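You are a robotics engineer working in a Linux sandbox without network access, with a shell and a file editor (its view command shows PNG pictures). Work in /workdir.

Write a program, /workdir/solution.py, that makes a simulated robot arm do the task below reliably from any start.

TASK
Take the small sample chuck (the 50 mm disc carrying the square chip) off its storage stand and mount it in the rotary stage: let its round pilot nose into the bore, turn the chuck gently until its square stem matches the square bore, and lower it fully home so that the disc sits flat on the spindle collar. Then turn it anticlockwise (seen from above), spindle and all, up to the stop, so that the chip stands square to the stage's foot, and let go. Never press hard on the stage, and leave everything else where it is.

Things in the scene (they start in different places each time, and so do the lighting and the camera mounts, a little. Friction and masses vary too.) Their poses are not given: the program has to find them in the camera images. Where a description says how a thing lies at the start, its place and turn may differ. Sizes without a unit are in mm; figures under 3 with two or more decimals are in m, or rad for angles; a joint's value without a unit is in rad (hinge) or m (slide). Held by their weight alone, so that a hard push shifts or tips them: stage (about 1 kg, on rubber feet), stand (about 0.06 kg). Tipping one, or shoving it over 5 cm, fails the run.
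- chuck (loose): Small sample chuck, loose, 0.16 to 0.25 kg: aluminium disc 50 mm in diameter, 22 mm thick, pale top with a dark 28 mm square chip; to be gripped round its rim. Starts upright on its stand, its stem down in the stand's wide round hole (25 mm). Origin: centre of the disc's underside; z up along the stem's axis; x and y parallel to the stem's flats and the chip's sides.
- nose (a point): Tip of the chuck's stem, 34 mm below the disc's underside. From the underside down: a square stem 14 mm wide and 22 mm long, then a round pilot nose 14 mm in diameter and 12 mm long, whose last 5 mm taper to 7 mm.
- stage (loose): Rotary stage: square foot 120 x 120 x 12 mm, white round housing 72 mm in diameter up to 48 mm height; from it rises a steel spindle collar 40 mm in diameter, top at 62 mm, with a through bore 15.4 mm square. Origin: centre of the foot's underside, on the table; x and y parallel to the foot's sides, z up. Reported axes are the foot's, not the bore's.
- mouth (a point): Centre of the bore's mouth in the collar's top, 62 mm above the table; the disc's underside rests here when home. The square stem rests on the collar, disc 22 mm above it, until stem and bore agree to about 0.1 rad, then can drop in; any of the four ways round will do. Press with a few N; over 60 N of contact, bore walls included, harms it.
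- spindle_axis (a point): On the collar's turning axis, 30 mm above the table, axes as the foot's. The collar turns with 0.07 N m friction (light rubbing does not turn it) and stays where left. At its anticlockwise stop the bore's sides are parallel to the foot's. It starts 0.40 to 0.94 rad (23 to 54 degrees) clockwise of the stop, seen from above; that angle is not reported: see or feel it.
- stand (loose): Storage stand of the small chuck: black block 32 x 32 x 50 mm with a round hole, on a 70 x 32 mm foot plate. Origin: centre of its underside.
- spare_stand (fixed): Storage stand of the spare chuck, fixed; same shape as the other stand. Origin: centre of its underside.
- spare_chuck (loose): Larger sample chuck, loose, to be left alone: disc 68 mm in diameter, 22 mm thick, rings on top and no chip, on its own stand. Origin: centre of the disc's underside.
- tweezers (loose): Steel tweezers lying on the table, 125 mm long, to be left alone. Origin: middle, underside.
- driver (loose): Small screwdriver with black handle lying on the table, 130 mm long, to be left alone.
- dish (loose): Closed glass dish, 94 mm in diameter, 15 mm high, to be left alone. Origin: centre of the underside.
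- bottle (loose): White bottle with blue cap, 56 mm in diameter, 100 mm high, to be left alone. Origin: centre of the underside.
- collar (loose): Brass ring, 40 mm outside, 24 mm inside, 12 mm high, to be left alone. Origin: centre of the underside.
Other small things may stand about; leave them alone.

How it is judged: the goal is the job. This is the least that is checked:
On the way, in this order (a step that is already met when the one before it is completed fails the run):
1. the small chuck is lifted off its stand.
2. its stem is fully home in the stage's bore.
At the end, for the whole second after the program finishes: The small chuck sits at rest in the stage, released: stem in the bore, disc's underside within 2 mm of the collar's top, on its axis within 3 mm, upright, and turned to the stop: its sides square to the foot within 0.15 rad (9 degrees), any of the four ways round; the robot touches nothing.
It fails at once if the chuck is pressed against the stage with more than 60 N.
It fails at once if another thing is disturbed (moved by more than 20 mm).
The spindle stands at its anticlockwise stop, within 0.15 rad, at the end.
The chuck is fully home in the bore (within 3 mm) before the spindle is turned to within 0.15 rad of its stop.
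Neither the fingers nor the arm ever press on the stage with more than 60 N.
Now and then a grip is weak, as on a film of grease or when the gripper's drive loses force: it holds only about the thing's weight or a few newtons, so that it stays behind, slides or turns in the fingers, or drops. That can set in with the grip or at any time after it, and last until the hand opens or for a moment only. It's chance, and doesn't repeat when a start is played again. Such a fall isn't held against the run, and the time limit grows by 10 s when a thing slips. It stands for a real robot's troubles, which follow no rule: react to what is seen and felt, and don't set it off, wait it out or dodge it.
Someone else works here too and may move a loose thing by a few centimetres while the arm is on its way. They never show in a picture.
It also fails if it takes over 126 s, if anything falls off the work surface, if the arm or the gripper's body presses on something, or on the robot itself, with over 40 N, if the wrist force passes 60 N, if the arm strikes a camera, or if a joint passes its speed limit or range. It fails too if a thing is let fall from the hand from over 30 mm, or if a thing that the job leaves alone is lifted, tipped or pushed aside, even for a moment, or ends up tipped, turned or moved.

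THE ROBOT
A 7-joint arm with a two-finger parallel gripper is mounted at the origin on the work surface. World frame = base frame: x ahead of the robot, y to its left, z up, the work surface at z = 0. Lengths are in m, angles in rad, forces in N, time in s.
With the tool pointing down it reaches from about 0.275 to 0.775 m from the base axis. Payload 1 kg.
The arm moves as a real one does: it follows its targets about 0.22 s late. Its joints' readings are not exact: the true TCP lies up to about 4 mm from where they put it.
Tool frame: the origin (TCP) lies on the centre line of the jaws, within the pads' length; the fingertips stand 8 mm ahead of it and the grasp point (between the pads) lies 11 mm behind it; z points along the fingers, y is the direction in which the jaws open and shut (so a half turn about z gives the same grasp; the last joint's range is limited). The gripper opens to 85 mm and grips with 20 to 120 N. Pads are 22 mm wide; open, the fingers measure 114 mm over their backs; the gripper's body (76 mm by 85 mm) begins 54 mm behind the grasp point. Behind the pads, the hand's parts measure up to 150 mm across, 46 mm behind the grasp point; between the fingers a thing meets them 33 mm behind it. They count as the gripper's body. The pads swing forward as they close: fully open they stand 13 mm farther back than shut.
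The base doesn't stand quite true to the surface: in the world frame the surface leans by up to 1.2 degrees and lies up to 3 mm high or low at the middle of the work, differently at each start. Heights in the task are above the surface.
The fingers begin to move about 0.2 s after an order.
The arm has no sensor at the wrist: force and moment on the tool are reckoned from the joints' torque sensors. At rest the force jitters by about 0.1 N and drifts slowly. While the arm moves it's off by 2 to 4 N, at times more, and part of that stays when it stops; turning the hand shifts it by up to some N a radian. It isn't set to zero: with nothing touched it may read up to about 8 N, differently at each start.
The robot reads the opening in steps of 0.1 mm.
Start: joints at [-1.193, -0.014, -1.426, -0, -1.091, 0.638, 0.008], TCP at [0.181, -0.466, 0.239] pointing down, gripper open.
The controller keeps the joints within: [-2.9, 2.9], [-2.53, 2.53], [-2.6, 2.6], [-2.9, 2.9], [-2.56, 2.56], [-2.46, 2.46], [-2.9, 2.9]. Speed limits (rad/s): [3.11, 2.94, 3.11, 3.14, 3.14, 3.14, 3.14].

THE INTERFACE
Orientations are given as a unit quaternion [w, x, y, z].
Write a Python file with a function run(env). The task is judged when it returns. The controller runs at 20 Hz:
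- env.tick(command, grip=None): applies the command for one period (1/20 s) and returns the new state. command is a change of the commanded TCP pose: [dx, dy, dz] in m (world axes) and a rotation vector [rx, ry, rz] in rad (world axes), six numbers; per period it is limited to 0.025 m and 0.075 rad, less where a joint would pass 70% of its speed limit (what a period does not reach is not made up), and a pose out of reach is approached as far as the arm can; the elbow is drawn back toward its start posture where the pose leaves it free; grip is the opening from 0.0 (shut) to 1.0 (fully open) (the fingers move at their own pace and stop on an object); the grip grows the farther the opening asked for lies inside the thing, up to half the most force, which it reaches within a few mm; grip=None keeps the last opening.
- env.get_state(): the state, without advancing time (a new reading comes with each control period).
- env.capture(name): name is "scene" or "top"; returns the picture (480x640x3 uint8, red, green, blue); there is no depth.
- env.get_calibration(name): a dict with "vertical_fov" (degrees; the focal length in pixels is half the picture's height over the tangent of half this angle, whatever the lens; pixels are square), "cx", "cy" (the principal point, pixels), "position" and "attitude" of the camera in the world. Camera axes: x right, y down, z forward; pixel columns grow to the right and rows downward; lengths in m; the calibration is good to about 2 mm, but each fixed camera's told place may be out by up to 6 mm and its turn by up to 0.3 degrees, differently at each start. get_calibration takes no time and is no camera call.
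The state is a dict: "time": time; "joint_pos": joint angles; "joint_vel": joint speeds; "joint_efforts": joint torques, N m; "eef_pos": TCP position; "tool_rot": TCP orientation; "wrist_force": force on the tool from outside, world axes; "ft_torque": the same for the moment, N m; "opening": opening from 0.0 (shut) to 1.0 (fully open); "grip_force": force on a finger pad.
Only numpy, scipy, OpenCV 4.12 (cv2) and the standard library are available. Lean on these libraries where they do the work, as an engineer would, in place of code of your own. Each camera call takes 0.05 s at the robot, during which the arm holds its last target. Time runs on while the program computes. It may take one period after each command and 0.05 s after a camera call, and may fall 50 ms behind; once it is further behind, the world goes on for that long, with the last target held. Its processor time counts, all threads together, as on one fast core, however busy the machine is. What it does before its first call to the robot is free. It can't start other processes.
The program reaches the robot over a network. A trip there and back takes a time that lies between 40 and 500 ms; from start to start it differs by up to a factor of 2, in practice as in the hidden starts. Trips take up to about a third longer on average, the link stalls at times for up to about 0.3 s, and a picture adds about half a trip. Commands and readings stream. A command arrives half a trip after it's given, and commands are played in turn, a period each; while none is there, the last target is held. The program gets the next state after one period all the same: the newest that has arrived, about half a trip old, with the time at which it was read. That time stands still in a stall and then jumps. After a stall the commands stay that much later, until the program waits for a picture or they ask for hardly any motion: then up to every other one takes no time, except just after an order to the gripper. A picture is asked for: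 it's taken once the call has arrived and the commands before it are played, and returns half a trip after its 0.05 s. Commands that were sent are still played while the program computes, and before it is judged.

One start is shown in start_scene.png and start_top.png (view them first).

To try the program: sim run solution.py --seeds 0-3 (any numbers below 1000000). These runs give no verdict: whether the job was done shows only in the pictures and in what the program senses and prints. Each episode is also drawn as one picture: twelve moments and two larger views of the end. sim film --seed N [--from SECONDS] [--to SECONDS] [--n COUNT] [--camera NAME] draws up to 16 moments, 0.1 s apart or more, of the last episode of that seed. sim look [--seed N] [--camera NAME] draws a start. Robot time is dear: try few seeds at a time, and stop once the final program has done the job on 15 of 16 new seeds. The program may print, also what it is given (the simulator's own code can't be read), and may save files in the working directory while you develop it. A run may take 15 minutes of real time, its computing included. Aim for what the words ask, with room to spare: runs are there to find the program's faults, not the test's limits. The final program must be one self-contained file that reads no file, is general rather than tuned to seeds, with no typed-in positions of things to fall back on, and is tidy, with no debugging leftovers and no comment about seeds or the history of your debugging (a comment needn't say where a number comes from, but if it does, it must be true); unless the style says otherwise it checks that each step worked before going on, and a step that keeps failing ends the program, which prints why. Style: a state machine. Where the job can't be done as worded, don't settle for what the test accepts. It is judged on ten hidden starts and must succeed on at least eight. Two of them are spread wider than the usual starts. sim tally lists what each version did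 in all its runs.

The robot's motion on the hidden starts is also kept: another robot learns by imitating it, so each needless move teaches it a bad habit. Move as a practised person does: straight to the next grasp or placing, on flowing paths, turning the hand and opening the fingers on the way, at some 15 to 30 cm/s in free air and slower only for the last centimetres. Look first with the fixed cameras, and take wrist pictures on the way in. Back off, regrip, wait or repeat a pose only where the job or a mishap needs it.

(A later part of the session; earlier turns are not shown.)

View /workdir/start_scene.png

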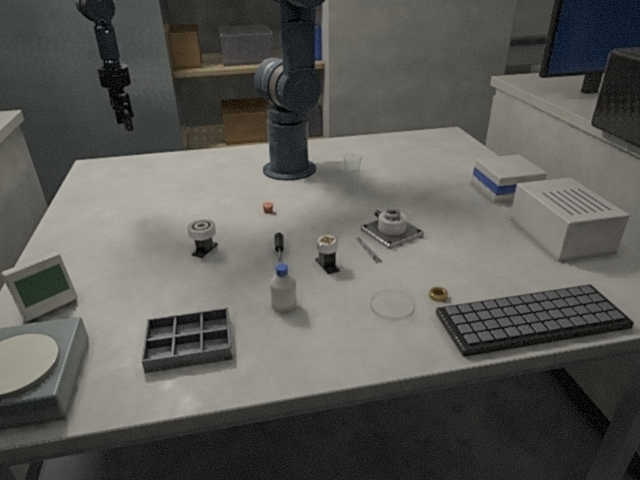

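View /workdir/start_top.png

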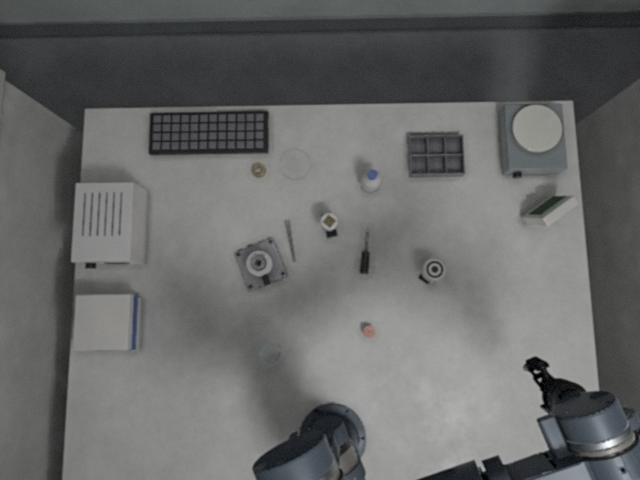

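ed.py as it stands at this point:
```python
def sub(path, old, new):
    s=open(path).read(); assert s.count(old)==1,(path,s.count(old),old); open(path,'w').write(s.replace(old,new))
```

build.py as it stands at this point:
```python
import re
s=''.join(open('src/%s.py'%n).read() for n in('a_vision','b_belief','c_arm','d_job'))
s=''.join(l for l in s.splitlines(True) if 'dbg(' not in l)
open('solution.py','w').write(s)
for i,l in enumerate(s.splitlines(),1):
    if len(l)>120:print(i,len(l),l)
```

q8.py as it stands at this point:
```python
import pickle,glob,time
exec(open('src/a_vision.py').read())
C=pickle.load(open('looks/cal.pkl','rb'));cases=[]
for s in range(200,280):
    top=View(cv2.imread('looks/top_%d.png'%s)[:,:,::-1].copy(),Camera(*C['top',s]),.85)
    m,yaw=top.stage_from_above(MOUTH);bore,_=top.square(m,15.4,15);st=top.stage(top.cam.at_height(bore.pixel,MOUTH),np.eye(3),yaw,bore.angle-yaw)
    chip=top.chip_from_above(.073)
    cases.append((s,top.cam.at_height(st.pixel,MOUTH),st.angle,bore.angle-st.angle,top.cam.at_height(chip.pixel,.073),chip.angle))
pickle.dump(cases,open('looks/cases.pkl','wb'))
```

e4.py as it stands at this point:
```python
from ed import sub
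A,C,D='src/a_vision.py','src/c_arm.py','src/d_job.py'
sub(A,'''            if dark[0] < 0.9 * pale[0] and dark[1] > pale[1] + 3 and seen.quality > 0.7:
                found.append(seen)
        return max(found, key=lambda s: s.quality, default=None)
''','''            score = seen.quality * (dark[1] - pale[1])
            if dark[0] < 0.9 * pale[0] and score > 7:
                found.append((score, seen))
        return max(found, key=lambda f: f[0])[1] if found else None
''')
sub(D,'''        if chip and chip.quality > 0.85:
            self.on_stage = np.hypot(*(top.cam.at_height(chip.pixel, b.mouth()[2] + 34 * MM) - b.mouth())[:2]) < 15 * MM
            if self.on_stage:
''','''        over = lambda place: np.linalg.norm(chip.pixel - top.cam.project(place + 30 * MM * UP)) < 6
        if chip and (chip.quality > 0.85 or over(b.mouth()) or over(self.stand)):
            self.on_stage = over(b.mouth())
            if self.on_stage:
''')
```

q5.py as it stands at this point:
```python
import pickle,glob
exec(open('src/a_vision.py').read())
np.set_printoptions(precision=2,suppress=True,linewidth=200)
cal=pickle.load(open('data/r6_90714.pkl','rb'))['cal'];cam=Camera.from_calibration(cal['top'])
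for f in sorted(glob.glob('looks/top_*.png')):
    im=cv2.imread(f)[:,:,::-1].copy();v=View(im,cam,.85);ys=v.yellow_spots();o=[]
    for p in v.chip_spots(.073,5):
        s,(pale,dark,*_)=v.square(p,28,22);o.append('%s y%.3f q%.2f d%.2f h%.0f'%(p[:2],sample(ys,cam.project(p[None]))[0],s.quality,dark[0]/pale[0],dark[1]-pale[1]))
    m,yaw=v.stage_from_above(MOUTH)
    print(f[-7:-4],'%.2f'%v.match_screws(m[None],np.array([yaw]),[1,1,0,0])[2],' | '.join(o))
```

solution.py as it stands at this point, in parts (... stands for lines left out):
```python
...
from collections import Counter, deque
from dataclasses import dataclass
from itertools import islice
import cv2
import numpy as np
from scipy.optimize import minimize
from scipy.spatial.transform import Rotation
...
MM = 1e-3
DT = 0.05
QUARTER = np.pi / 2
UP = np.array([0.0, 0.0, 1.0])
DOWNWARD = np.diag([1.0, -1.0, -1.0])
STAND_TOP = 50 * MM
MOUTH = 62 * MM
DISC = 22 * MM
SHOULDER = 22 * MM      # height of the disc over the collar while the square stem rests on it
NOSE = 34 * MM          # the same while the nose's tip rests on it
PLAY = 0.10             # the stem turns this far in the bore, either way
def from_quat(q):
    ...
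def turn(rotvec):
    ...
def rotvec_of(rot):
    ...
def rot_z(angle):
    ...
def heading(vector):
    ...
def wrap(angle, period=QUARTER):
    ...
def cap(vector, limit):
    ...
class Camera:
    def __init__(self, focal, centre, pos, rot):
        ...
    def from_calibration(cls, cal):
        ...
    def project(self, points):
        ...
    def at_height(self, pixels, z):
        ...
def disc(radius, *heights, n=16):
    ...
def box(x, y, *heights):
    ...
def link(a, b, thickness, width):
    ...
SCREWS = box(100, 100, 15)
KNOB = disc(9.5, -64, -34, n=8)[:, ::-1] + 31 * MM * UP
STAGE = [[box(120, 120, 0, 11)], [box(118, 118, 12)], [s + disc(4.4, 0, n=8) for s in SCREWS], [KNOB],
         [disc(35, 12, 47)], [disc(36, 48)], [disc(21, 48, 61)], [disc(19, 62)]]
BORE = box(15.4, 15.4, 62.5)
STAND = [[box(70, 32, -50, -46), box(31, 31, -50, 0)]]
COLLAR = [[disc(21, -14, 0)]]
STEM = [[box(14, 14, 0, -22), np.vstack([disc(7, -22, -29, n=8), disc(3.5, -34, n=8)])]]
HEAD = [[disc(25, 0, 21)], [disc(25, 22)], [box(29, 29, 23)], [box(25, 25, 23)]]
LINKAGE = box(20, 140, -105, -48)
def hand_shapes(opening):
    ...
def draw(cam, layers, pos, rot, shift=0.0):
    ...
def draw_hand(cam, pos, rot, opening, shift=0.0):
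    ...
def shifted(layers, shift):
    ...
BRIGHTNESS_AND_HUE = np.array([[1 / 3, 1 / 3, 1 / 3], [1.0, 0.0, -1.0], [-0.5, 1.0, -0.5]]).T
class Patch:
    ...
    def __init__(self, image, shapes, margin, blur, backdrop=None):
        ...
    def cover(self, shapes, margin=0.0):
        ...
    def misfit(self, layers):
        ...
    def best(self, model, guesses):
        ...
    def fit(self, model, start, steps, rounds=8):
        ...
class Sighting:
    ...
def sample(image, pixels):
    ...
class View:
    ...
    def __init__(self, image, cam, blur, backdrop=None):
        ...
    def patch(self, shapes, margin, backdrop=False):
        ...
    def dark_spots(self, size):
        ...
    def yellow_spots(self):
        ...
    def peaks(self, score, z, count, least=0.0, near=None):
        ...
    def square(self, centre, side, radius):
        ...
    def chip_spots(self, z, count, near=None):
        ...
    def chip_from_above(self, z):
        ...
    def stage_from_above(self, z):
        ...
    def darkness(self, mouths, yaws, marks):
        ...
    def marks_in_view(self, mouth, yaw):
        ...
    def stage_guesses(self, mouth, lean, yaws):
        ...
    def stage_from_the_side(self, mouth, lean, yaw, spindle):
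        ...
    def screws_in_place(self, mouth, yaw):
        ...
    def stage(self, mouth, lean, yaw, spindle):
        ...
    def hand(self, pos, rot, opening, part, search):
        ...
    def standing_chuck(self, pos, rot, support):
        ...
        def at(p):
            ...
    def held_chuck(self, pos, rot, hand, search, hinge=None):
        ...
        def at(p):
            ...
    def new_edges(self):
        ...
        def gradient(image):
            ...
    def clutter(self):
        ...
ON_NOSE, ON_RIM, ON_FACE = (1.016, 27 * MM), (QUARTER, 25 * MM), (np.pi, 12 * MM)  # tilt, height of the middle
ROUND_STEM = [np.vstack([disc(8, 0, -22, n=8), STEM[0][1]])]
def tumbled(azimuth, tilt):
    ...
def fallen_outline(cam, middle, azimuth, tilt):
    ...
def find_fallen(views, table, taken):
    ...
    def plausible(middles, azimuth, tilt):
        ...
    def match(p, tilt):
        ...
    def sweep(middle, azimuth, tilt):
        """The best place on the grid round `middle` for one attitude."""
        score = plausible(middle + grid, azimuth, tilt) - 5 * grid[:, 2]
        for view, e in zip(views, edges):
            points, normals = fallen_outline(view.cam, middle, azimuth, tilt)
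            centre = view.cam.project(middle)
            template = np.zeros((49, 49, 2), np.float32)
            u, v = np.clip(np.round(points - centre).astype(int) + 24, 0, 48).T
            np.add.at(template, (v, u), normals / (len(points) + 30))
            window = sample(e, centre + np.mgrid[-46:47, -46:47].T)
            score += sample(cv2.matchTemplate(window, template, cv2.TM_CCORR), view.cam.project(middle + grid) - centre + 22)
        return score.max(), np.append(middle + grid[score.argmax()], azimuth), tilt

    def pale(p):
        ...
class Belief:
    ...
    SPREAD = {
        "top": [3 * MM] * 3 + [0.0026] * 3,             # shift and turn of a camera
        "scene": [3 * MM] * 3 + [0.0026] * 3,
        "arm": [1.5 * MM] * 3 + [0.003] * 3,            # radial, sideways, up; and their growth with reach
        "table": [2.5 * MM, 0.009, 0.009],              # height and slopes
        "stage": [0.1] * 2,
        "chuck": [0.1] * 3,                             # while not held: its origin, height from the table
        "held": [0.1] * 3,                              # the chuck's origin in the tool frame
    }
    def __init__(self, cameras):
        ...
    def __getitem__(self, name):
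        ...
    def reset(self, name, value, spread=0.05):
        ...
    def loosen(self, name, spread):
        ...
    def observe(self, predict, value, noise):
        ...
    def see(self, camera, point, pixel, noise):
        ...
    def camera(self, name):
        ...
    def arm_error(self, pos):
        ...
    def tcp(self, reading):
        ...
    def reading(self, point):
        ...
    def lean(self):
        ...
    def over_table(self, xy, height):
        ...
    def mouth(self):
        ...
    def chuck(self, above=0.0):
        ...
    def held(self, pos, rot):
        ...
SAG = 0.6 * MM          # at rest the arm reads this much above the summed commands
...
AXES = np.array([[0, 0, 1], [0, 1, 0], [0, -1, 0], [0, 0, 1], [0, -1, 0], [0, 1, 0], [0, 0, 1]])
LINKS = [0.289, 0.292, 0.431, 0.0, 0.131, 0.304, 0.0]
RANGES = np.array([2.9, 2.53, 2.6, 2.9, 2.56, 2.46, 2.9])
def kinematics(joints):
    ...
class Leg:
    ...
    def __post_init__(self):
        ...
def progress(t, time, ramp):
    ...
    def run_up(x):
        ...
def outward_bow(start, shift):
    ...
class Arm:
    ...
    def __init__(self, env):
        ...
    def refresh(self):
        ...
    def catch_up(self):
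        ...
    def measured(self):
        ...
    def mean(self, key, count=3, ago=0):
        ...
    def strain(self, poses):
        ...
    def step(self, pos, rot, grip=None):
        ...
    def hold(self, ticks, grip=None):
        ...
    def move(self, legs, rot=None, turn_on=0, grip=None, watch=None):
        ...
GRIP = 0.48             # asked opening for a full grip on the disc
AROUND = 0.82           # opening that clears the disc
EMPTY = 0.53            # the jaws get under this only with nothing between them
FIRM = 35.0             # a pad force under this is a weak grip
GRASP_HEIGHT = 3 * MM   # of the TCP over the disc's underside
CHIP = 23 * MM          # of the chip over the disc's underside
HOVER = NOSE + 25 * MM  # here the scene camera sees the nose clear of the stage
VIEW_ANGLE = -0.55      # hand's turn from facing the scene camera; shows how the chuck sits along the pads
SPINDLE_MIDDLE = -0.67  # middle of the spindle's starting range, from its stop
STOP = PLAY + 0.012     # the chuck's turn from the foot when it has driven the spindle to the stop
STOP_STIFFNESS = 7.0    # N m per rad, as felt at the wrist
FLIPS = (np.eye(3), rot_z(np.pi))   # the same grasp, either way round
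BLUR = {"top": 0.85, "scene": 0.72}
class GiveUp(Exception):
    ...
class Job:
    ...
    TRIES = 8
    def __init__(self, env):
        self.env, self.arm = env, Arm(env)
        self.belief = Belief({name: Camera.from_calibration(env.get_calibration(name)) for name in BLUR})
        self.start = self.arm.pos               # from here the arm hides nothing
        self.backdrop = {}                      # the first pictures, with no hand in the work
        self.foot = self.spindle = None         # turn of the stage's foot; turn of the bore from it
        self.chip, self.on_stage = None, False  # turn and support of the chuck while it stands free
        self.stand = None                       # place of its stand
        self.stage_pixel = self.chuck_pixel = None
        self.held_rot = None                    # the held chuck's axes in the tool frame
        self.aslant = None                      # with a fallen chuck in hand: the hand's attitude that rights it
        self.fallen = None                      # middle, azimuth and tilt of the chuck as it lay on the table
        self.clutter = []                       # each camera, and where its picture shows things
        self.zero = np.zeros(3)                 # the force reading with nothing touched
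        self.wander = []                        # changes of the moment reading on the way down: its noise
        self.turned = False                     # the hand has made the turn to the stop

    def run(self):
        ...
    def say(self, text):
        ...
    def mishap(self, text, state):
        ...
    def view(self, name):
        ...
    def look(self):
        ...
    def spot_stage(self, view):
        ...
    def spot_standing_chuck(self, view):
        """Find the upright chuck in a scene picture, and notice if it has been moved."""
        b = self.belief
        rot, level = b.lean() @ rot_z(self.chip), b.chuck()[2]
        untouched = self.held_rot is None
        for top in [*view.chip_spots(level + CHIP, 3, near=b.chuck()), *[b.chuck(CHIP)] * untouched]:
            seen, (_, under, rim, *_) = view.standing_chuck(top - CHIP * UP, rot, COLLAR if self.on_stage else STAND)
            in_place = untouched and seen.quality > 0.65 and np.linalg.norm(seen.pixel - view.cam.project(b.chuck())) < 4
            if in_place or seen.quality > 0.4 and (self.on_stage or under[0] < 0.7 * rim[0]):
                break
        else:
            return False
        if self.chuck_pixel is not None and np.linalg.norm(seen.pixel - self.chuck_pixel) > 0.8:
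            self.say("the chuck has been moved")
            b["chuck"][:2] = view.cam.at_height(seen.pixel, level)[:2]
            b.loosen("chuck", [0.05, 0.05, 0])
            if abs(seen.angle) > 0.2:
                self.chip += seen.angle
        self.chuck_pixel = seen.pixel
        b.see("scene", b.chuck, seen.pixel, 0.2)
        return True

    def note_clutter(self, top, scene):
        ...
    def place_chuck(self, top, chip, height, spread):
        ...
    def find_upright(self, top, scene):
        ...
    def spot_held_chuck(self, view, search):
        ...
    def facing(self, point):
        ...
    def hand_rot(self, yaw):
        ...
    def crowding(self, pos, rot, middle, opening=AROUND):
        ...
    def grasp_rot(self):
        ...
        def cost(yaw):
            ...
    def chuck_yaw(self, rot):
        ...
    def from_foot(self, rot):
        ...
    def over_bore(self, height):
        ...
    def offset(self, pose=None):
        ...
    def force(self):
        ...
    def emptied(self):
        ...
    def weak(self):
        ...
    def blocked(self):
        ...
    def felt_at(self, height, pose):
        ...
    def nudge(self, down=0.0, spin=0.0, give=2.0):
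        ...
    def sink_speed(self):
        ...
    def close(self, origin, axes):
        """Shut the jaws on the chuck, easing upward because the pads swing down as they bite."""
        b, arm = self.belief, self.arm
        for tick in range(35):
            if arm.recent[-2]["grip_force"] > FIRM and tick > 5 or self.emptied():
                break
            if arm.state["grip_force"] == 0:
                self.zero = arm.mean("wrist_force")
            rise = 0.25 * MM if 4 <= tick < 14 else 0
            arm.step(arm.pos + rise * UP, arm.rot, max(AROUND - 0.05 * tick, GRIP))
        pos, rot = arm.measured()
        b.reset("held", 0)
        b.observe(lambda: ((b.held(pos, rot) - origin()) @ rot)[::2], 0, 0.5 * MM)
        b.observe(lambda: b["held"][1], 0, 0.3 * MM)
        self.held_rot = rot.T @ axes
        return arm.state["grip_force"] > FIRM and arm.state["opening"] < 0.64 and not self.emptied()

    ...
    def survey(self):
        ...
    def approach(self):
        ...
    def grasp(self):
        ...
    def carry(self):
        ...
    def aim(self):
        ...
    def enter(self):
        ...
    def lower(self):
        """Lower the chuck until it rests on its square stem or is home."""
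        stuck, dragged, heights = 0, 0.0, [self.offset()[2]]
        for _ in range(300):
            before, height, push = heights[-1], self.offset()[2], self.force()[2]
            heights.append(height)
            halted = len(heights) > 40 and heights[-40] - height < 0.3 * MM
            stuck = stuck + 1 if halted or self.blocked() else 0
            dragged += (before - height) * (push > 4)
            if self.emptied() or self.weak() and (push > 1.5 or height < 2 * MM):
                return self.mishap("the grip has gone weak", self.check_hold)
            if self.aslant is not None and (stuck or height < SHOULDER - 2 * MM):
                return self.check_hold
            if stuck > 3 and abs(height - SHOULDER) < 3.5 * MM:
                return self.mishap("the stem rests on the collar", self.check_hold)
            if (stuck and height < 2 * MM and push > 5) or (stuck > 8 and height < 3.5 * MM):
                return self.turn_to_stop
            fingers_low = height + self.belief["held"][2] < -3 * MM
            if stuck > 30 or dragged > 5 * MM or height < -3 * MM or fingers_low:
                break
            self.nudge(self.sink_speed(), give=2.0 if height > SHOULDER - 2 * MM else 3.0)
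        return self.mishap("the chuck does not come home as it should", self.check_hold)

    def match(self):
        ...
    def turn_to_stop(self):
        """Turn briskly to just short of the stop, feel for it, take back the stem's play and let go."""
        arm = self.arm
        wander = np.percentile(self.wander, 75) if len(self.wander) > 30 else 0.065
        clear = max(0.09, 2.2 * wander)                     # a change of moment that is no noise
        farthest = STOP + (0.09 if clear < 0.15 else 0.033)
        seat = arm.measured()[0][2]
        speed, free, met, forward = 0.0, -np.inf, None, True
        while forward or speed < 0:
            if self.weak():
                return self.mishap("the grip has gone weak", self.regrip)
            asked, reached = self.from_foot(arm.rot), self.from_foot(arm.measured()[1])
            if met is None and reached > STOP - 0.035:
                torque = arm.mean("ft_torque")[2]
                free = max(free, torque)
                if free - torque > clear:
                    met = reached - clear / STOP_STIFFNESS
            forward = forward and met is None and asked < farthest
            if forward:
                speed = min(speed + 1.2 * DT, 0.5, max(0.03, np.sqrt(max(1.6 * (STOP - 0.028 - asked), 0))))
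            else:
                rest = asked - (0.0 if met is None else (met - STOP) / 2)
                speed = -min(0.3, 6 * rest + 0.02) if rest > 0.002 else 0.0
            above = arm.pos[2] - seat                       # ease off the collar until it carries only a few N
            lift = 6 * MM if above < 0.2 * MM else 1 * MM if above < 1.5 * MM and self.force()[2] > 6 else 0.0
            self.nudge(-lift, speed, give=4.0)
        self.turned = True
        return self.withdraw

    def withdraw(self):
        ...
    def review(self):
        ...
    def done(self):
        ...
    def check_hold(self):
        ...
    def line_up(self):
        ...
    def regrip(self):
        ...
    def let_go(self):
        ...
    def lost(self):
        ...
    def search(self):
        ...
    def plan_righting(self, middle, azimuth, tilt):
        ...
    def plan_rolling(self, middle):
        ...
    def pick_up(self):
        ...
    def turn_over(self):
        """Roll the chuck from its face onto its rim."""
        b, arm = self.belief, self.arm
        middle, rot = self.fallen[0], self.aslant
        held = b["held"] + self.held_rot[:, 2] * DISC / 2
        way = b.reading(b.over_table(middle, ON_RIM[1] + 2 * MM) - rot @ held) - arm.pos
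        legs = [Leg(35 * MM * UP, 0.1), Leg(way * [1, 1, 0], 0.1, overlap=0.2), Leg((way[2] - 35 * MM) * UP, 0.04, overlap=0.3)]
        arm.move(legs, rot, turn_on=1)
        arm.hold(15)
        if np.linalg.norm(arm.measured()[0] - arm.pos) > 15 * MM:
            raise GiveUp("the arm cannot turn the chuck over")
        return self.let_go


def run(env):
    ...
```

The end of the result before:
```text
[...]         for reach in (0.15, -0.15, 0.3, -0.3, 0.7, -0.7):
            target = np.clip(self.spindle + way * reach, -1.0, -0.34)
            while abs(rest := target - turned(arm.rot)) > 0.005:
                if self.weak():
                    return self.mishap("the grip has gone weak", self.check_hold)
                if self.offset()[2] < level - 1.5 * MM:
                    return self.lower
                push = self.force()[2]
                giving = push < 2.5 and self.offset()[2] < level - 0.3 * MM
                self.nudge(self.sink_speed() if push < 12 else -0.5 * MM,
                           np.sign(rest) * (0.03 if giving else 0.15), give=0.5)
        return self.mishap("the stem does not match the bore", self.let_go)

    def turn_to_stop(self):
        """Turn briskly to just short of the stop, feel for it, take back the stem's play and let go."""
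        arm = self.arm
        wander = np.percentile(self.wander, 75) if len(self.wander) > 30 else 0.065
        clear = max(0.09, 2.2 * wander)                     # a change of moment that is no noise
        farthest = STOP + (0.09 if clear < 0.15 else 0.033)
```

```bash
cd /workdir && cat > e11.py <<'EOF'
from ed import sub
A,C,D='src/a_vision.py','src/c_arm.py','src/d_job.py'
sub(A,'''            score += sample(cv2.matchTemplate(window, template, cv2.TM_CCORR), view.cam.project(middle + grid) - centre + 22)
''','''            matches = cv2.matchTemplate(window, template, cv2.TM_CCORR)
            score += sample(matches, view.cam.project(middle + grid) - centre + 22)
''')
sub(D,'''        for top in [*view.chip_spots(level + CHIP, 3, near=b.chuck()), *[b.chuck(CHIP)] * untouched]:
''','''        spots = list(view.chip_spots(level + CHIP, 3, near=b.chuck()))
        for top in spots + [b.chuck(CHIP)] if untouched else spots:
''')
sub(D,'''            in_place = untouched and seen.quality > 0.65 and np.linalg.norm(seen.pixel - view.cam.project(b.chuck())) < 4
            if in_place or seen.quality > 0.4 and (self.on_stage or under[0] < 0.7 * rim[0]):
''','''            in_place = untouched and np.linalg.norm(seen.pixel - view.cam.project(b.chuck())) < 4
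            supported = self.on_stage or under[0] < 0.7 * rim[0]        # the stand shows dark under the disc
            if (in_place and seen.quality > 0.65) or (supported and seen.quality > 0.4):
''')
sub(D,'''        legs = [Leg(35 * MM * UP, 0.1), Leg(way * [1, 1, 0], 0.1, overlap=0.2), Leg((way[2] - 35 * MM) * UP, 0.04, overlap=0.3)]
''','''        legs = [Leg(35 * MM * UP, 0.1), Leg(way * [1, 1, 0], 0.1, overlap=0.2),
                Leg((way[2] - 35 * MM) * UP, 0.04, overlap=0.3)]
''')
sub(D,"feel for it, take back the stem's play and let go.","feel for it, and take back the stem's play.")
sub(D,'''            if arm.recent[-2]["grip_force"] > FIRM and tick > 5 or self.emptied():''','''            if (tick > 5 and arm.recent[-2]["grip_force"] > FIRM) or self.emptied():''')
sub(D,"if self.emptied() or self.weak() and (push > 1.5 or height < 2 * MM):","if self.emptied() or (self.weak() and (push > 1.5 or height < 2 * MM)):")
sub(D,'''        self.stage_pixel = self.chuck_pixel = None
''','''        self.stage_pixel = None                 # where the scene camera last saw the stage
        self.chuck_pixel = None                 # and the standing chuck
''')
EOF
python3 e11.py; python3 build.py; wc -l solution.py src/*; sed -n '/def turn_to_stop/,$p' solution.py; sim run solution.py --seeds 100-103 | tee data/f1.txt
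```

```text
  1339 solution.py
   494 src/a_vision.py
    84 src/b_belief.py
   126 src/c_arm.py
   654 src/d_job.py
    33 src/z_dev.py
  2730 total
    def turn_to_stop(self):
        """Turn briskly to just short of the stop, feel for it, and take back the stem's play."""
        arm = self.arm
        wander = np.percentile(self.wander, 75) if len(self.wander) > 30 else 0.065
        clear = max(0.09, 2.2 * wander)                     # a change of moment that is no noise
        farthest = STOP + (0.09 if clear < 0.15 else 0.033)
        seat = arm.measured()[0][2]
        speed, free, met, forward = 0.0, -np.inf, None, True
        while forward or speed < 0:
            if self.weak():
                return self.mishap("the grip has gone weak", self.regrip)
            asked, reached = self.from_foot(arm.rot), self.from_foot(arm.measured()[1])
            if met is None and reached > STOP - 0.035:
                torque = arm.mean("ft_torque")[2]
                free = max(free, torque)
                if free - torque > clear:
                    met = reached - clear / STOP_STIFFNESS
            forward = forward and met is None and asked < farthest
            if forward:
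                speed = min(speed + 1.2 * DT, 0.5, max(0.03, np.sqrt(max(1.6 * (STOP - 0.028 - asked), 0))))
            else:
                rest = asked - (0.0 if met is None else (met - STOP) / 2)
                speed = -min(0.3, 6 * rest + 0.02) if rest > 0.002 else 0.0
            above = arm.pos[2] - seat                       # ease off the collar until it carries only a few N
            lift = 6 * MM if above < 0.2 * MM else 1 * MM if above < 1.5 * MM and self.force()[2] > 6 else 0.0
            self.nudge(-lift, speed, give=4.0)
        self.turned = True
        return self.withdraw

    def withdraw(self):
        """Let go, and swing the hand just far enough aside for both cameras to check the result."""
        arm = self.arm
        outward = np.copysign(0.15, heading(arm.pos) - heading(self.belief.camera("top").pos)) / np.hypot(*arm.pos[:2])
        arm.hold(6, AROUND)
        arm.move([Leg(0.12 * UP, 0.2), Leg(rot_z(outward) @ arm.pos - arm.pos, 0.25, overlap=0.5)])
        if self.find_upright(self.view("top"), self.view("scene")):
            return self.review
        return self.mishap("the chuck is not to be seen in the stage", self.search)

    def review(self):
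        """The chuck stands upright: either the job is done, or it needs a new grip."""
        height, askew = self.belief["chuck"][2] - MOUTH, wrap(self.chip - self.foot)
        if self.on_stage:
            self.say(f"the disc is {height / MM:.1f} mm over the collar, {askew:.3f} rad from square")
            if self.turned and height < 4 * MM and abs(askew) < 0.07:
                return self.done
        self.fallen, self.turned = None, False
        return self.approach

    def done(self):
        return None

    # ---- the states after a mishap

    def check_hold(self):
        """See where the chuck really is; go on, leave it in the bore for a new grip, or lift it for a new try."""
        b, arm = self.belief, self.arm
        view = self.look()
        pose, expected = arm.measured(), self.offset()[2]
        if self.emptied():
            return self.lost
        self.spot_held_chuck(view, 10.5)
        height = self.offset()[2]
        slid = abs(height - expected) > 2.5 * MM
        beside = not view.screws_in_place(b.mouth(), self.foot)
        if height < NOSE - 7 * MM and not beside:
            if self.aslant is not None:
                return self.let_go
            if slid or self.weak():
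                return self.regrip
            if abs(height - SHOULDER) < 3.5 * MM:
                return self.match
            if self.force()[2] > 7 and -5 * MM < height < 6 * MM:       # home, on a stage that was misjudged
                self.felt_at(0.0, pose)
                return self.turn_to_stop
            if self.force()[2] > 7 or height < 4 * MM:
                return self.regrip
            self.zero[2] = arm.mean("wrist_force")[2]
            return self.lower
        if not (slid or beside) and -5 * MM < height - NOSE < 15 * MM:  # the nose stands on the collar
            b.loosen("stage", 2 * MM + 2 * abs(height - NOSE))
            self.felt_at(NOSE, pose)
        self.on_stage = False
        arm.move([Leg((HOVER - height) * UP, 0.1, least=0.9)])
        return self.aim

    def line_up(self):
        """Gripped anew with its stem resting on the collar: ease the chuck up and turn it to match the bore."""
        arm = self.arm
        axis = self.belief.lean()[:, 2]
        rot = turn(axis * wrap(self.spindle - self.from_foot(arm.rot))) @ arm.rot
        legs = [Leg(4 * MM * axis, 0.02), Leg((arm.rot - rot) @ self.belief["held"], 0.02)]
        arm.move(legs, rot, turn_on=1)
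        arm.hold(10)
        return self.lower

    def regrip(self):
        """Leave the chuck in the bore and take it anew; unless it is home, first see where it comes to rest."""
        b, arm = self.belief, self.arm
        height = self.offset()[2]
        home = height < 3.5 * MM
        self.chip, self.chuck_pixel = self.chuck_yaw(arm.measured()[1]), None
        b.reset("chuck", [*b["stage"], MOUTH if home else MOUTH + height], [0.05, 0.05, (0.2 if home else 15) * MM])
        b.observe(lambda: (b.chuck() - b.mouth())[:2], 0, 0.5 * MM)
        arm.hold(6, AROUND)
        return self.grasp if home else self.approach

    def let_go(self):
        self.arm.hold(6, AROUND)
        self.arm.move([Leg(55 * MM * UP, 0.15, least=0.8)])
        self.aslant = None
        return self.search if self.on_stage else self.lost

    def lost(self):
        """The hand is empty: most often the chuck has stayed on its stand."""
        b, arm = self.belief, self.arm
        self.aslant = None
        rise = b.reading(self.stand)[2] + DISC + 28 * MM - arm.pos[2]
        arm.move([Leg(max(rise, 0.0) * UP, 0.2, least=0.2)], grip=1.0)
        if self.fallen is None and not self.on_stage:
            self.chuck_pixel = None
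            view = self.view("scene")
            spots = view.chip_spots(b.chuck(CHIP)[2], 3, near=b.chuck())
            if any(np.linalg.norm(spot - b.chuck(CHIP)) < 15 * MM for spot in spots):
                return self.approach
        return self.search

    def search(self):
        """Clear the top camera's view and find out where the chuck is and how it stands or lies."""
        b, arm = self.belief, self.arm
        way = self.start - arm.pos
        if self.on_stage:
            way[:2] = cap(way[:2], 0.33)
        legs = [Leg(way * UP, 0.2), Leg(way * [1, 1, 0], 0.28, overlap=0.6)]
        arm.move(legs, self.hand_rot(heading(arm.pos + way)), turn_on=1, grip=1.0)
        top, scene = self.view("top"), self.view("scene")
        if self.find_upright(top, scene):
            return self.review
        if self.on_stage:
            self.on_stage = False
            return self.search
        self.spot_stage(scene)
        score, *self.fallen = find_fallen([top, scene], b.over_table, [(b.mouth(), 45 * MM), (self.stand, 25 * MM)])
        if score < 0.4:
            raise GiveUp("the chuck is nowhere to be seen")
        self.note_clutter(top, scene)
        return self.pick_up

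    def plan_righting(self, middle, azimuth, tilt):
        """For a chuck on its side: the grasp, and the hand's attitude that stands it upright over the stage."""
        mouth, plans = self.belief.mouth(), []
        for lean in tilt - np.array([0.85, 1.0, 1.15]):
            rot = tumbled(azimuth, lean) @ DOWNWARD
            tcp = middle + 5 * MM * rot[:, 2]
            plans.append((self.crowding(tcp, rot, middle), lean, tcp))
        _, lean, tcp = min(plans, key=lambda plan: plan[0])
        plans = [(tumbled(azimuth, lean) @ DOWNWARD @ flip, tumbled(upright, lean - tilt) @ DOWNWARD @ flip)
                 for upright in self.facing(mouth) + np.array([-1.2, -0.8, 0.8, 1.2]) for flip in FLIPS]
        return tcp, *min(plans, key=lambda plan: self.arm.strain([(tcp, plan[0]), (mouth + HOVER * UP, plan[1])]))

    def plan_rolling(self, middle):
        """For a chuck on its face: the grasp, and the hand's attitude that has rolled it onto its rim."""
        plans = []
        for azimuth in np.arange(12) * np.pi / 6:
            first, last = (tumbled(azimuth, lean) @ DOWNWARD for lean in (0.7, 0.7 - QUARTER))
            tcp = middle - 5 * MM * first[:, 2]
            crowding = self.crowding(tcp, first, middle) + self.crowding(middle + 15 * MM * UP, last, middle)
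            plans += [(crowding + self.arm.strain([(tcp, first @ flip), (tcp, last @ flip)]),
                       tcp, first @ flip, last @ flip) for flip in FLIPS]
        return min(plans, key=lambda plan: plan[0])[1:]

    def pick_up(self):
        """Take the fallen chuck across its rim, to stand it in the bore; from its face, turn it over first."""
        b, arm = self.belief, self.arm
        arm.refresh()
        arm.catch_up()
        middle, azimuth, tilt = self.fallen
        on_face = tilt == ON_FACE[0]
        tcp, rot, aslant = self.plan_rolling(middle) if on_face else self.plan_righting(middle, azimuth, tilt)
        inward = 65 * MM * rot[:, 2]
        goal = b.reading(tcp)
        way = goal - inward - arm.pos
        legs = [Leg(way * [1, 1, 0], 0.28), Leg(way * UP, 0.2, overlap=0.4), Leg(inward * 0.7, 0.1, overlap=0.35)]
        arm.move(legs, rot, grip=0.92)
        arm.hold(20)
        arm.catch_up()
        self.zero = arm.mean("wrist_force", 5)
        if arm.move([Leg(goal - arm.pos, 0.012)], rot, watch=lambda: np.linalg.norm(self.force()) > 9):
            arm.move([Leg(-inward, 0.1)])
            return self.mishap("the fingers have met something", self.search)
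        axes = tumbled(azimuth, tilt)
        if not self.close(lambda: middle - axes[:, 2] * DISC / 2, axes):
            return self.mishap("no firm grip", self.let_go)
        b.loosen("held", np.array([2, 0, 2]) * MM)
        self.aslant = aslant
        return self.turn_over if on_face else self.carry

    def turn_over(self):
        """Roll the chuck from its face onto its rim."""
        b, arm = self.belief, self.arm
        middle, rot = self.fallen[0], self.aslant
        held = b["held"] + self.held_rot[:, 2] * DISC / 2
        way = b.reading(b.over_table(middle, ON_RIM[1] + 2 * MM) - rot @ held) - arm.pos
        legs = [Leg(35 * MM * UP, 0.1), Leg(way * [1, 1, 0], 0.1, overlap=0.2),
                Leg((way[2] - 35 * MM) * UP, 0.04, overlap=0.3)]
        arm.move(legs, rot, turn_on=1)
        arm.hold(15)
        if np.linalg.norm(arm.measured()[0] - arm.pos) > 15 * MM:
            raise GiveUp("the arm cannot turn the chuck over")
        return self.let_go


def run(env):
    try:
        Job(env).run()
    except GiveUp as reason:
        print(f"Giving up: {reason}.")
seed 100: ran (28.15 s, 0.46 s of it while the program computed)
  peaks (forces smoothed over 0.04 s; joint_speed as a share of its limit): {'wrist_N': 25.17, 'joint_speed': 0.37}
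  printed:
       0.0 s  survey
       1.1 s  approach
       5.3 s  grasp
       7.4 s  carry
       9.2 s  aim
      10.3 s  enter
      13.7 s  lower
      18.4 s  turn_to_stop
      23.3 s  withdraw
      26.6 s  review
      26.6 s  the disc is 0.9 mm over the collar, 0.044 rad from square
      26.6 s  done
seed 101: ran (28.12 s, 0.49 s of it while the program computed)
  peaks (forces smoothed over 0.04 s; joint_speed as a share of its limit): {'wrist_N': 24.27, 'joint_speed': 0.19}
  printed:
       0.0 s  survey
       1.2 s  approach
       5.5 s  grasp
       7.6 s  carry
       9.3 s  aim
      10.3 s  enter
      13.7 s  lower
      18.5 s  turn_to_stop
      23.3 s  withdraw
      26.6 s  review
      26.6 s  the disc is 0.8 mm over the collar, 0.031 rad from square
      26.6 s  done
seed 102: ran (31.46 s, 0.58 s of it while the program computed)
  peaks (forces smoothed over 0.04 s; joint_speed as a share of its limit): {'wrist_N': 23.28, 'joint_speed': 0.25}; upsets: ['stage was moved 26 mm at 10.9 s']
  printed:
       0.0 s  survey
       1.1 s  approach
       6.1 s  grasp
       8.3 s  carry
      11.4 s  aim
      12.5 s  the stage has been moved
      12.5 s  enter
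      16.1 s  lower
      21.2 s  turn_to_stop
      26.7 s  withdraw
      29.9 s  review
      29.9 s  the disc is 0.2 mm over the collar, 0.025 rad from square
      29.9 s  done
seed 103: ran (30.3 s, 0.51 s of it while the program computed)
  peaks (forces smoothed over 0.04 s; joint_speed as a share of its limit): {'wrist_N': 26.73, 'joint_speed': 0.24}; upsets: ['stage was moved 18 mm at 10.0 s']
  printed:
       0.0 s  survey
       1.5 s  approach
       5.2 s  grasp
       7.5 s  carry
      10.5 s  aim
      11.7 s  the stage has been moved
      11.7 s  enter
      15.8 s  lower
      21.5 s  turn_to_stop
      25.2 s  withdraw
      28.7 s  review
      28.7 s  the disc is 0.0 mm over the collar, -0.001 rad from square
      28.7 s  done
seed 100 drawn, picture: /workdir/pics/film_57_100.png
seed 101 drawn, picture: /workdir/pics/film_57_101.png
seed 102 drawn, picture: /workdir/pics/film_57_102.png
seed 103 drawn, picture: /workdir/pics/film_57_103.png
4 run
```

View /workdir/pics/film_57_100.png

```bash
cd /workdir && sim run solution.py --seeds 104-109 > data/f2.txt; grep -vE "s  (survey|aim|enter|review|withdraw)$|printed|drawn" data/f2.txt | sed 's/(forces smoothed.*limit)//'
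```

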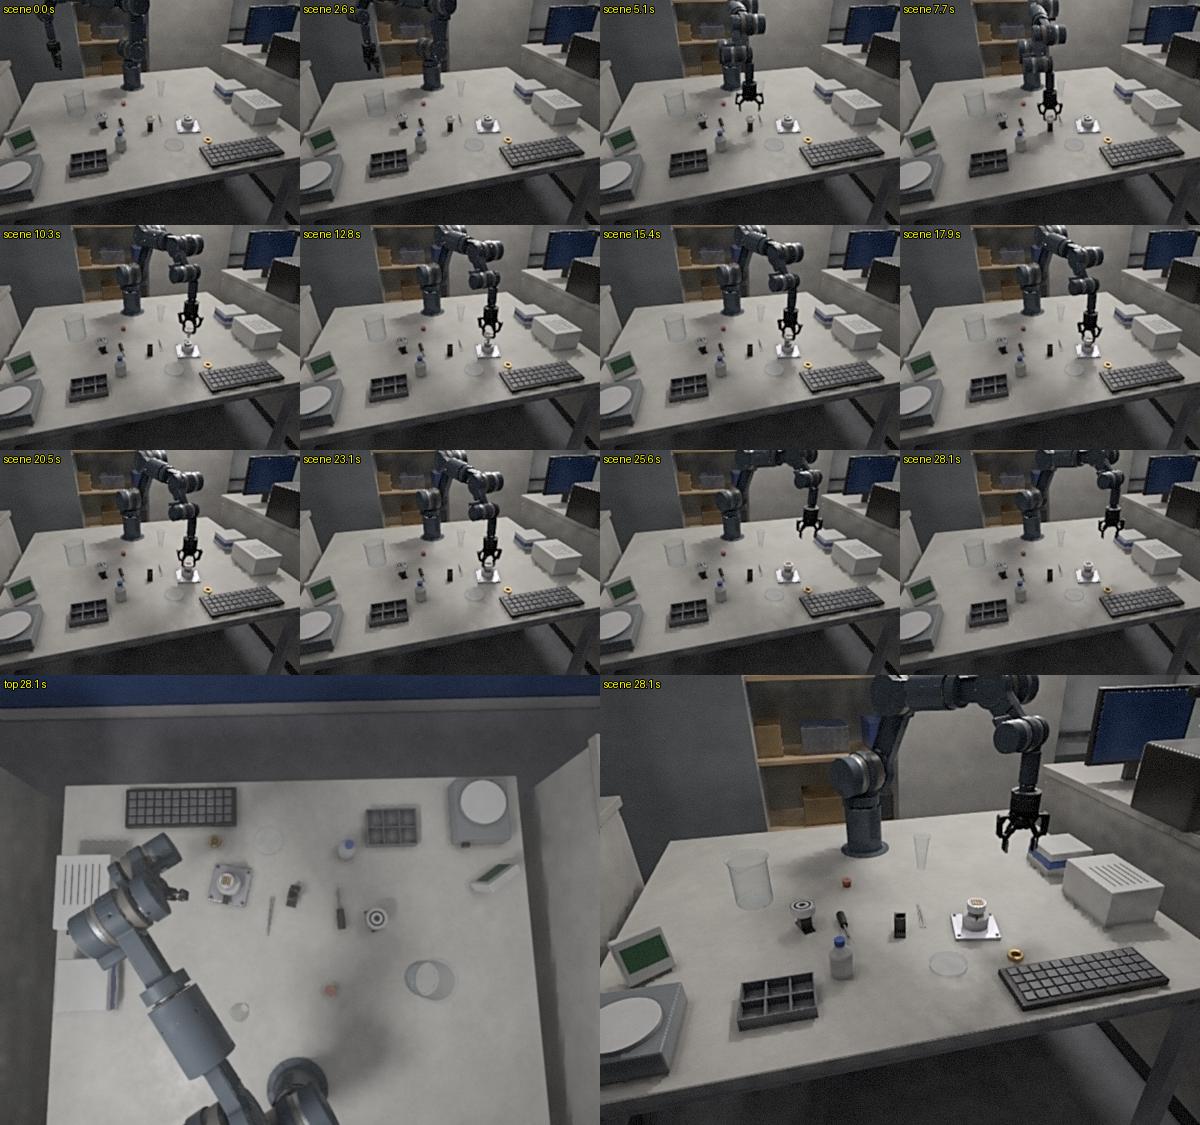

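```text
seed 104: ran (30.46 s, 0.46 s of it while the program computed)
  peaks : {'wrist_N': 24.3, 'joint_speed': 0.18}
       1.0 s  approach
       4.4 s  the chuck has been moved
       4.4 s  grasp
       6.4 s  carry
      13.9 s  lower
      19.4 s  turn_to_stop
      28.9 s  the disc is 0.1 mm over the collar, 0.010 rad from square
      28.9 s  done
seed 105: ran (29.34 s, 0.44 s of it while the program computed)
  peaks : {'wrist_N': 26.2, 'joint_speed': 0.23}; upsets: ['stage was moved 29 mm at 6.9 s']
       1.2 s  approach
       6.1 s  grasp
       8.1 s  carry
      11.0 s  the stage has been moved
      14.8 s  lower
      20.0 s  turn_to_stop
      27.8 s  the disc is 0.0 mm over the collar, -0.063 rad from square
      27.8 s  done
seed 106: ran (31.01 s, 0.47 s of it while the program computed)
  peaks : {'wrist_N': 24.94, 'joint_speed': 0.39}
       1.6 s  approach
       5.6 s  grasp
       7.9 s  carry
      15.3 s  lower
      21.0 s  turn_to_stop
      29.4 s  the disc is 1.2 mm over the collar, 0.014 rad from square
      29.4 s  done
seed 107: ran (28.32 s, 0.49 s of it while the program computed)
  peaks : {'wrist_N': 32.21, 'joint_speed': 0.27}
       1.2 s  approach
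       5.2 s  grasp
       7.2 s  carry
      13.5 s  lower
      18.8 s  turn_to_stop
      26.8 s  the disc is 0.0 mm over the collar, 0.005 rad from square
      26.8 s  done
seed 108: ran (28.47 s, 0.47 s of it while the program computed)
  peaks : {'wrist_N': 22.77, 'joint_speed': 0.3}; upsets: ['stage was moved 27 mm at 4.2 s']
       1.0 s  approach
       5.0 s  the chuck has been moved
       5.0 s  grasp
       7.0 s  carry
       9.9 s  the stage has been moved
      13.5 s  lower
      18.7 s  turn_to_stop
      26.9 s  the disc is 0.5 mm over the collar, -0.017 rad from square
      26.9 s  done
seed 109: ran (27.34 s, 0.45 s of it while the program computed)
  peaks : {'wrist_N': 27.26, 'joint_speed': 0.24}
       1.0 s  approach
       4.8 s  grasp
       6.8 s  carry
      13.4 s  lower
      17.7 s  turn_to_stop
      25.9 s  the disc is 0.8 mm over the collar, 0.012 rad from square
      25.9 s  done
6 run
```

```bash
cd /workdir && sim run solution.py --seeds 110-115 > data/f3.txt; grep -vE "s  (survey|aim|enter|review|withdraw)$|printed|drawn" data/f3.txt | sed 's/(forces smoothed.*limit)//'; sim tally | tail -12; cat > q13.py <<'EOF'
import cv2,glob,numpy as np
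exec(open('src/a_vision.py').read());import pickle
cam=Camera.from_calibration(pickle.load(open('data/r6_90714.pkl','rb'))['cal']['top']);T=[]
for s in range(100,116):
    f=sorted(glob.glob('pics/film_*_%d.png'%s))[-1];im=cv2.resize(cv2.imread(f)[675:,:600],(640,480),interpolation=cv2.INTER_CUBIC)
    c=View(im[:,:,::-1].copy(),cam,.85).chip_from_above(.085);u,w=c.pixel.astype(int)
    z=cv2.resize(im[w-40:w+40,u-40:u+40],(360,360),interpolation=cv2.INTER_CUBIC);z=cv2.normalize(z,None,0,255,cv2.NORM_MINMAX);cv2.putText(z,str(s),(0,18),0,.7,(0,0,255),2);T.append(z)
cv2.imwrite('z.png',cv2.vconcat([cv2.hconcat(T[i:i+4]) for i in range(0,16,4)]))
EOF
python3 q13.py
```

View /workdir/z.png

```text
seed 110: ran (31.87 s, 0.57 s of it while the program computed)
  peaks : {'wrist_N': 25.1, 'joint_speed': 0.32}
       1.4 s  approach
       5.9 s  grasp
       8.0 s  carry
      15.2 s  lower
      16.5 s  the stem rests on the collar
      16.5 s  check_hold
      17.7 s  match
      19.0 s  lower
      22.0 s  turn_to_stop
      30.3 s  the disc is -0.2 mm over the collar, -0.027 rad from square
      30.3 s  done
seed 111: ran (29.83 s, 0.47 s of it while the program computed)
  peaks : {'wrist_N': 28.6, 'joint_speed': 0.24}
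       1.1 s  approach
       5.1 s  grasp
       7.0 s  carry
      13.4 s  lower
      19.4 s  turn_to_stop
      28.2 s  the disc is -0.1 mm over the collar, 0.017 rad from square
      28.2 s  done
seed 112: ran (31.74 s, 0.57 s of it while the program computed)
  peaks : {'wrist_N': 27.01, 'joint_speed': 0.43}
       1.2 s  approach
       5.0 s  grasp
       7.1 s  carry
      14.5 s  lower
      15.8 s  the stem rests on the collar
      15.8 s  check_hold
      16.9 s  match
      18.1 s  lower
      22.0 s  turn_to_stop
      30.1 s  the disc is -0.9 mm over the collar, 0.017 rad from square
      30.1 s  done
seed 113: ran (33.27 s, 0.51 s of it while the program computed)
  peaks : {'wrist_N': 24.16, 'joint_speed': 0.23}
       1.5 s  approach
       6.3 s  grasp
       8.3 s  carry
      16.3 s  lower
      17.4 s  the stem rests on the collar
      17.4 s  check_hold
      18.5 s  match
      19.4 s  lower
      23.4 s  turn_to_stop
      31.7 s  the disc is 0.1 mm over the collar, -0.000 rad from square
      31.7 s  done
seed 114: ran (35.1 s, 0.53 s of it while the program computed)
  peaks : {'wrist_N': 22.72, 'joint_speed': 0.23}
       1.0 s  approach
       5.8 s  grasp
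       7.8 s  carry
       8.7 s  lost
       9.5 s  approach
      11.3 s  grasp
      13.2 s  carry
      19.8 s  lower
      24.7 s  turn_to_stop
      33.6 s  the disc is -0.3 mm over the collar, -0.001 rad from square
      33.6 s  done
seed 115: ran (28.22 s, 0.46 s of it while the program computed)
  peaks : {'wrist_N': 24.44, 'joint_speed': 0.25}
       1.1 s  approach
       6.1 s  grasp
       8.0 s  carry
      15.1 s  lower
      19.8 s  turn_to_stop
      26.7 s  the disc is -0.3 mm over the collar, 0.018 rad from square
      26.7 s  done
6 run
version 5, dev.py: 1 runs, on seeds 4; peak wrist force 60 N, highest fall 0 mm, largest shift of a thing to be left alone 78 mm
version 6, dev.py: 4 runs, on seeds 2-5; peak wrist force 30 N, highest fall 0 mm, largest shift of a thing to be left alone 3 mm
version 7, dev.py: 4 runs, on seeds 5-8; peak wrist force 25 N, highest fall 0 mm, largest shift of a thing to be left alone 3 mm
version 8, dev.py: 6 runs, on seeds 20-25; peak wrist force 27 N, highest fall 99 mm, largest shift of a thing to be left alone 49 mm
version 9, dev.py: 3 runs, on seeds 20-22; peak wrist force 28 N, highest fall 77 mm, largest shift of a thing to be left alone 2 mm
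version 10, dev.py: 2 runs, on seeds 21-22; peak wrist force 34 N, highest fall 176 mm, largest shift of a thing to be left alone 2 mm
version 11, dev.py: 4 runs, on seeds 30-33; peak wrist force 33 N, highest fall 0 mm, largest shift of a thing to be left alone 2 mm
version 12, dev.py: 2 runs, on seeds 22,24; peak wrist force 26 N, highest fall 99 mm, largest shift of a thing to be left alone 4 mm
version 13, dev.py: 2 runs, on seeds 34-35; peak wrist force 28 N, highest fall 0 mm, largest shift of a thing to be left alone 2 mm
version 14, dev.py: 3 runs, on seeds 231,233,240; peak wrist force 31 N, highest fall 0 mm, largest shift of a thing to be left alone 3 mm
version 15, dev.py: 4 runs, on seeds 203,233,240,262; peak wrist force 29 N, highest fall 0 mm, largest shift of a thing to be left alone 3 mm
version 16, solution.py as it stands: 16 runs, on seeds 100-115; peak wrist force 32 N, highest fall 0 mm, largest shift of a thing to be left alone 3 mm
```

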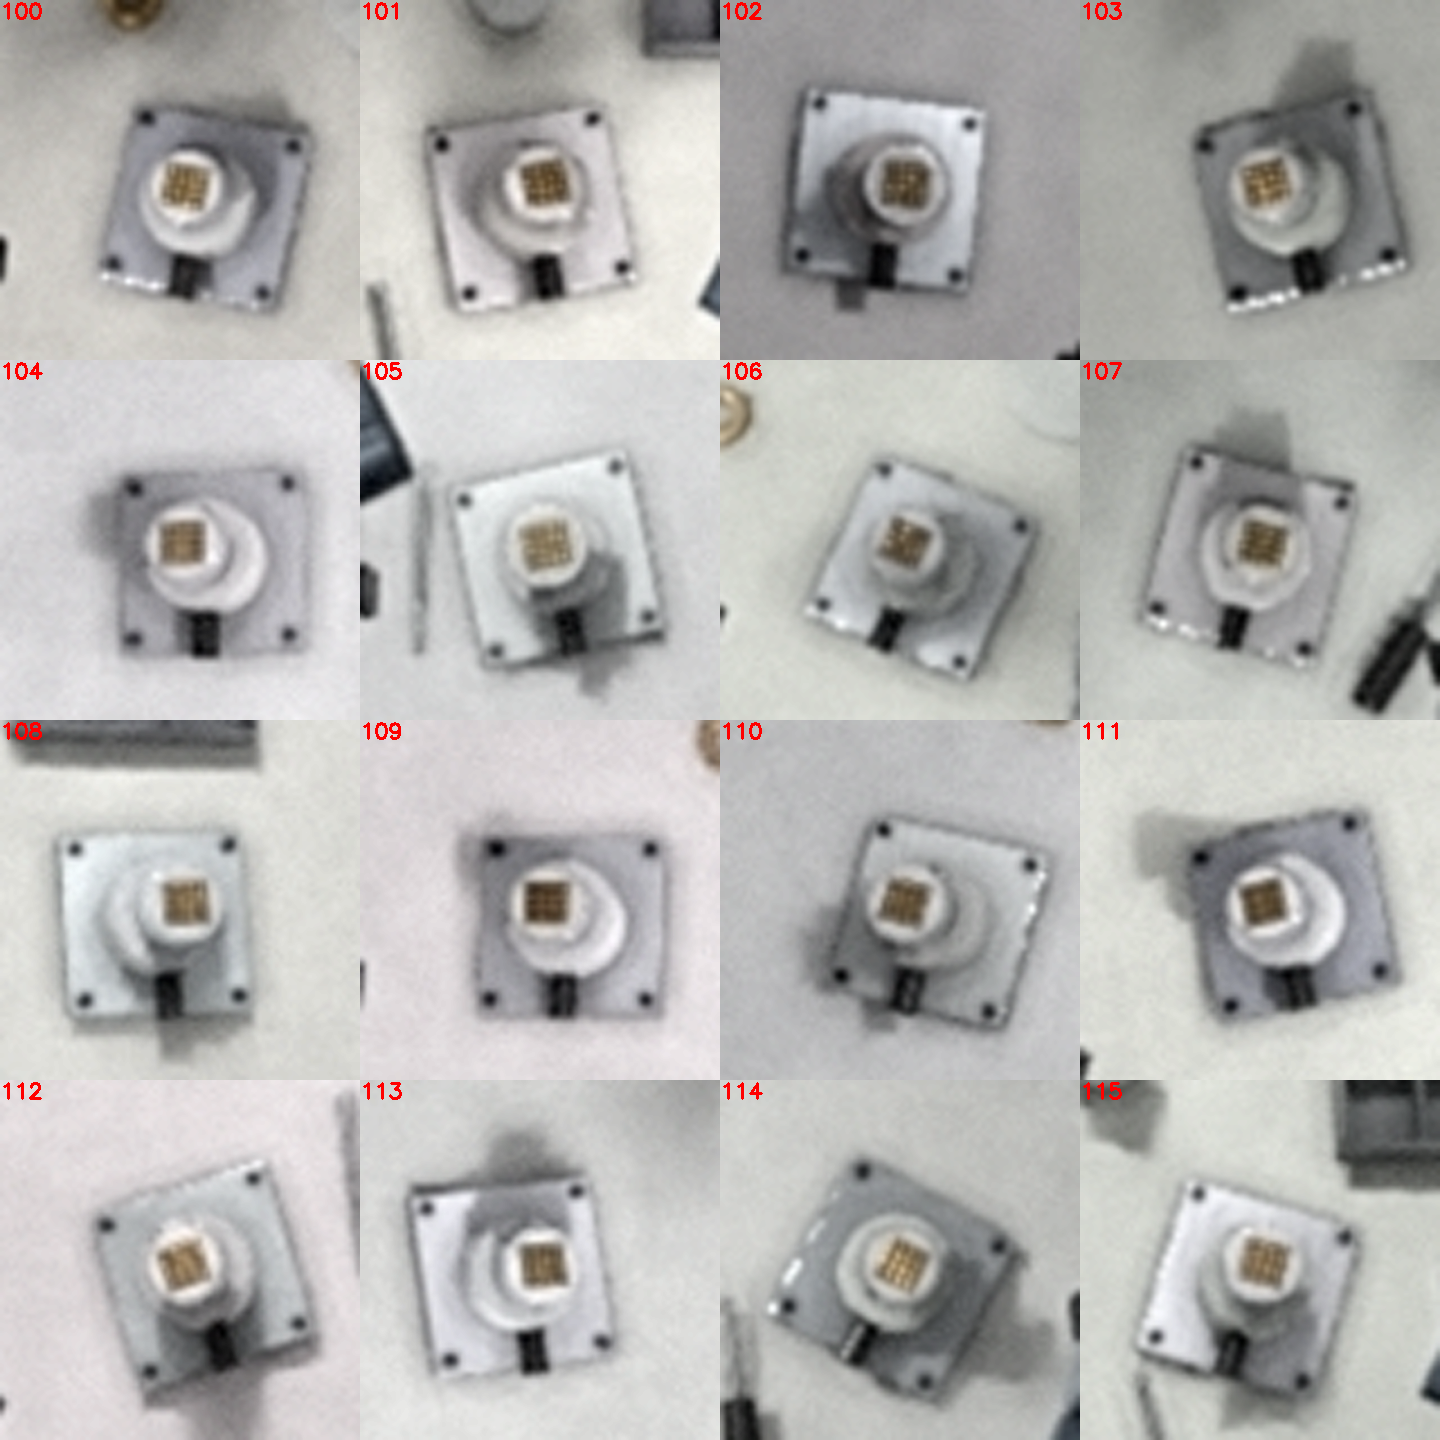

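```bash
cd /workdir && grep -nE "dbg|seed|open\(|pickle|imread|imwrite|TODO" solution.py; python3 -m pyflakes solution.py; grep -E "^(import|from)" solution.py; sim tally | tail -1
```

```text
from collections import Counter, deque
from dataclasses import dataclass
from itertools import islice
import cv2
import numpy as np
from scipy.optimize import minimize
from scipy.spatial.transform import Rotation
version 16, solution.py as it stands: 16 runs, on seeds 100-115; peak wrist force 32 N, highest fall 0 mm, largest shift of a thing to be left alone 3 mm
```

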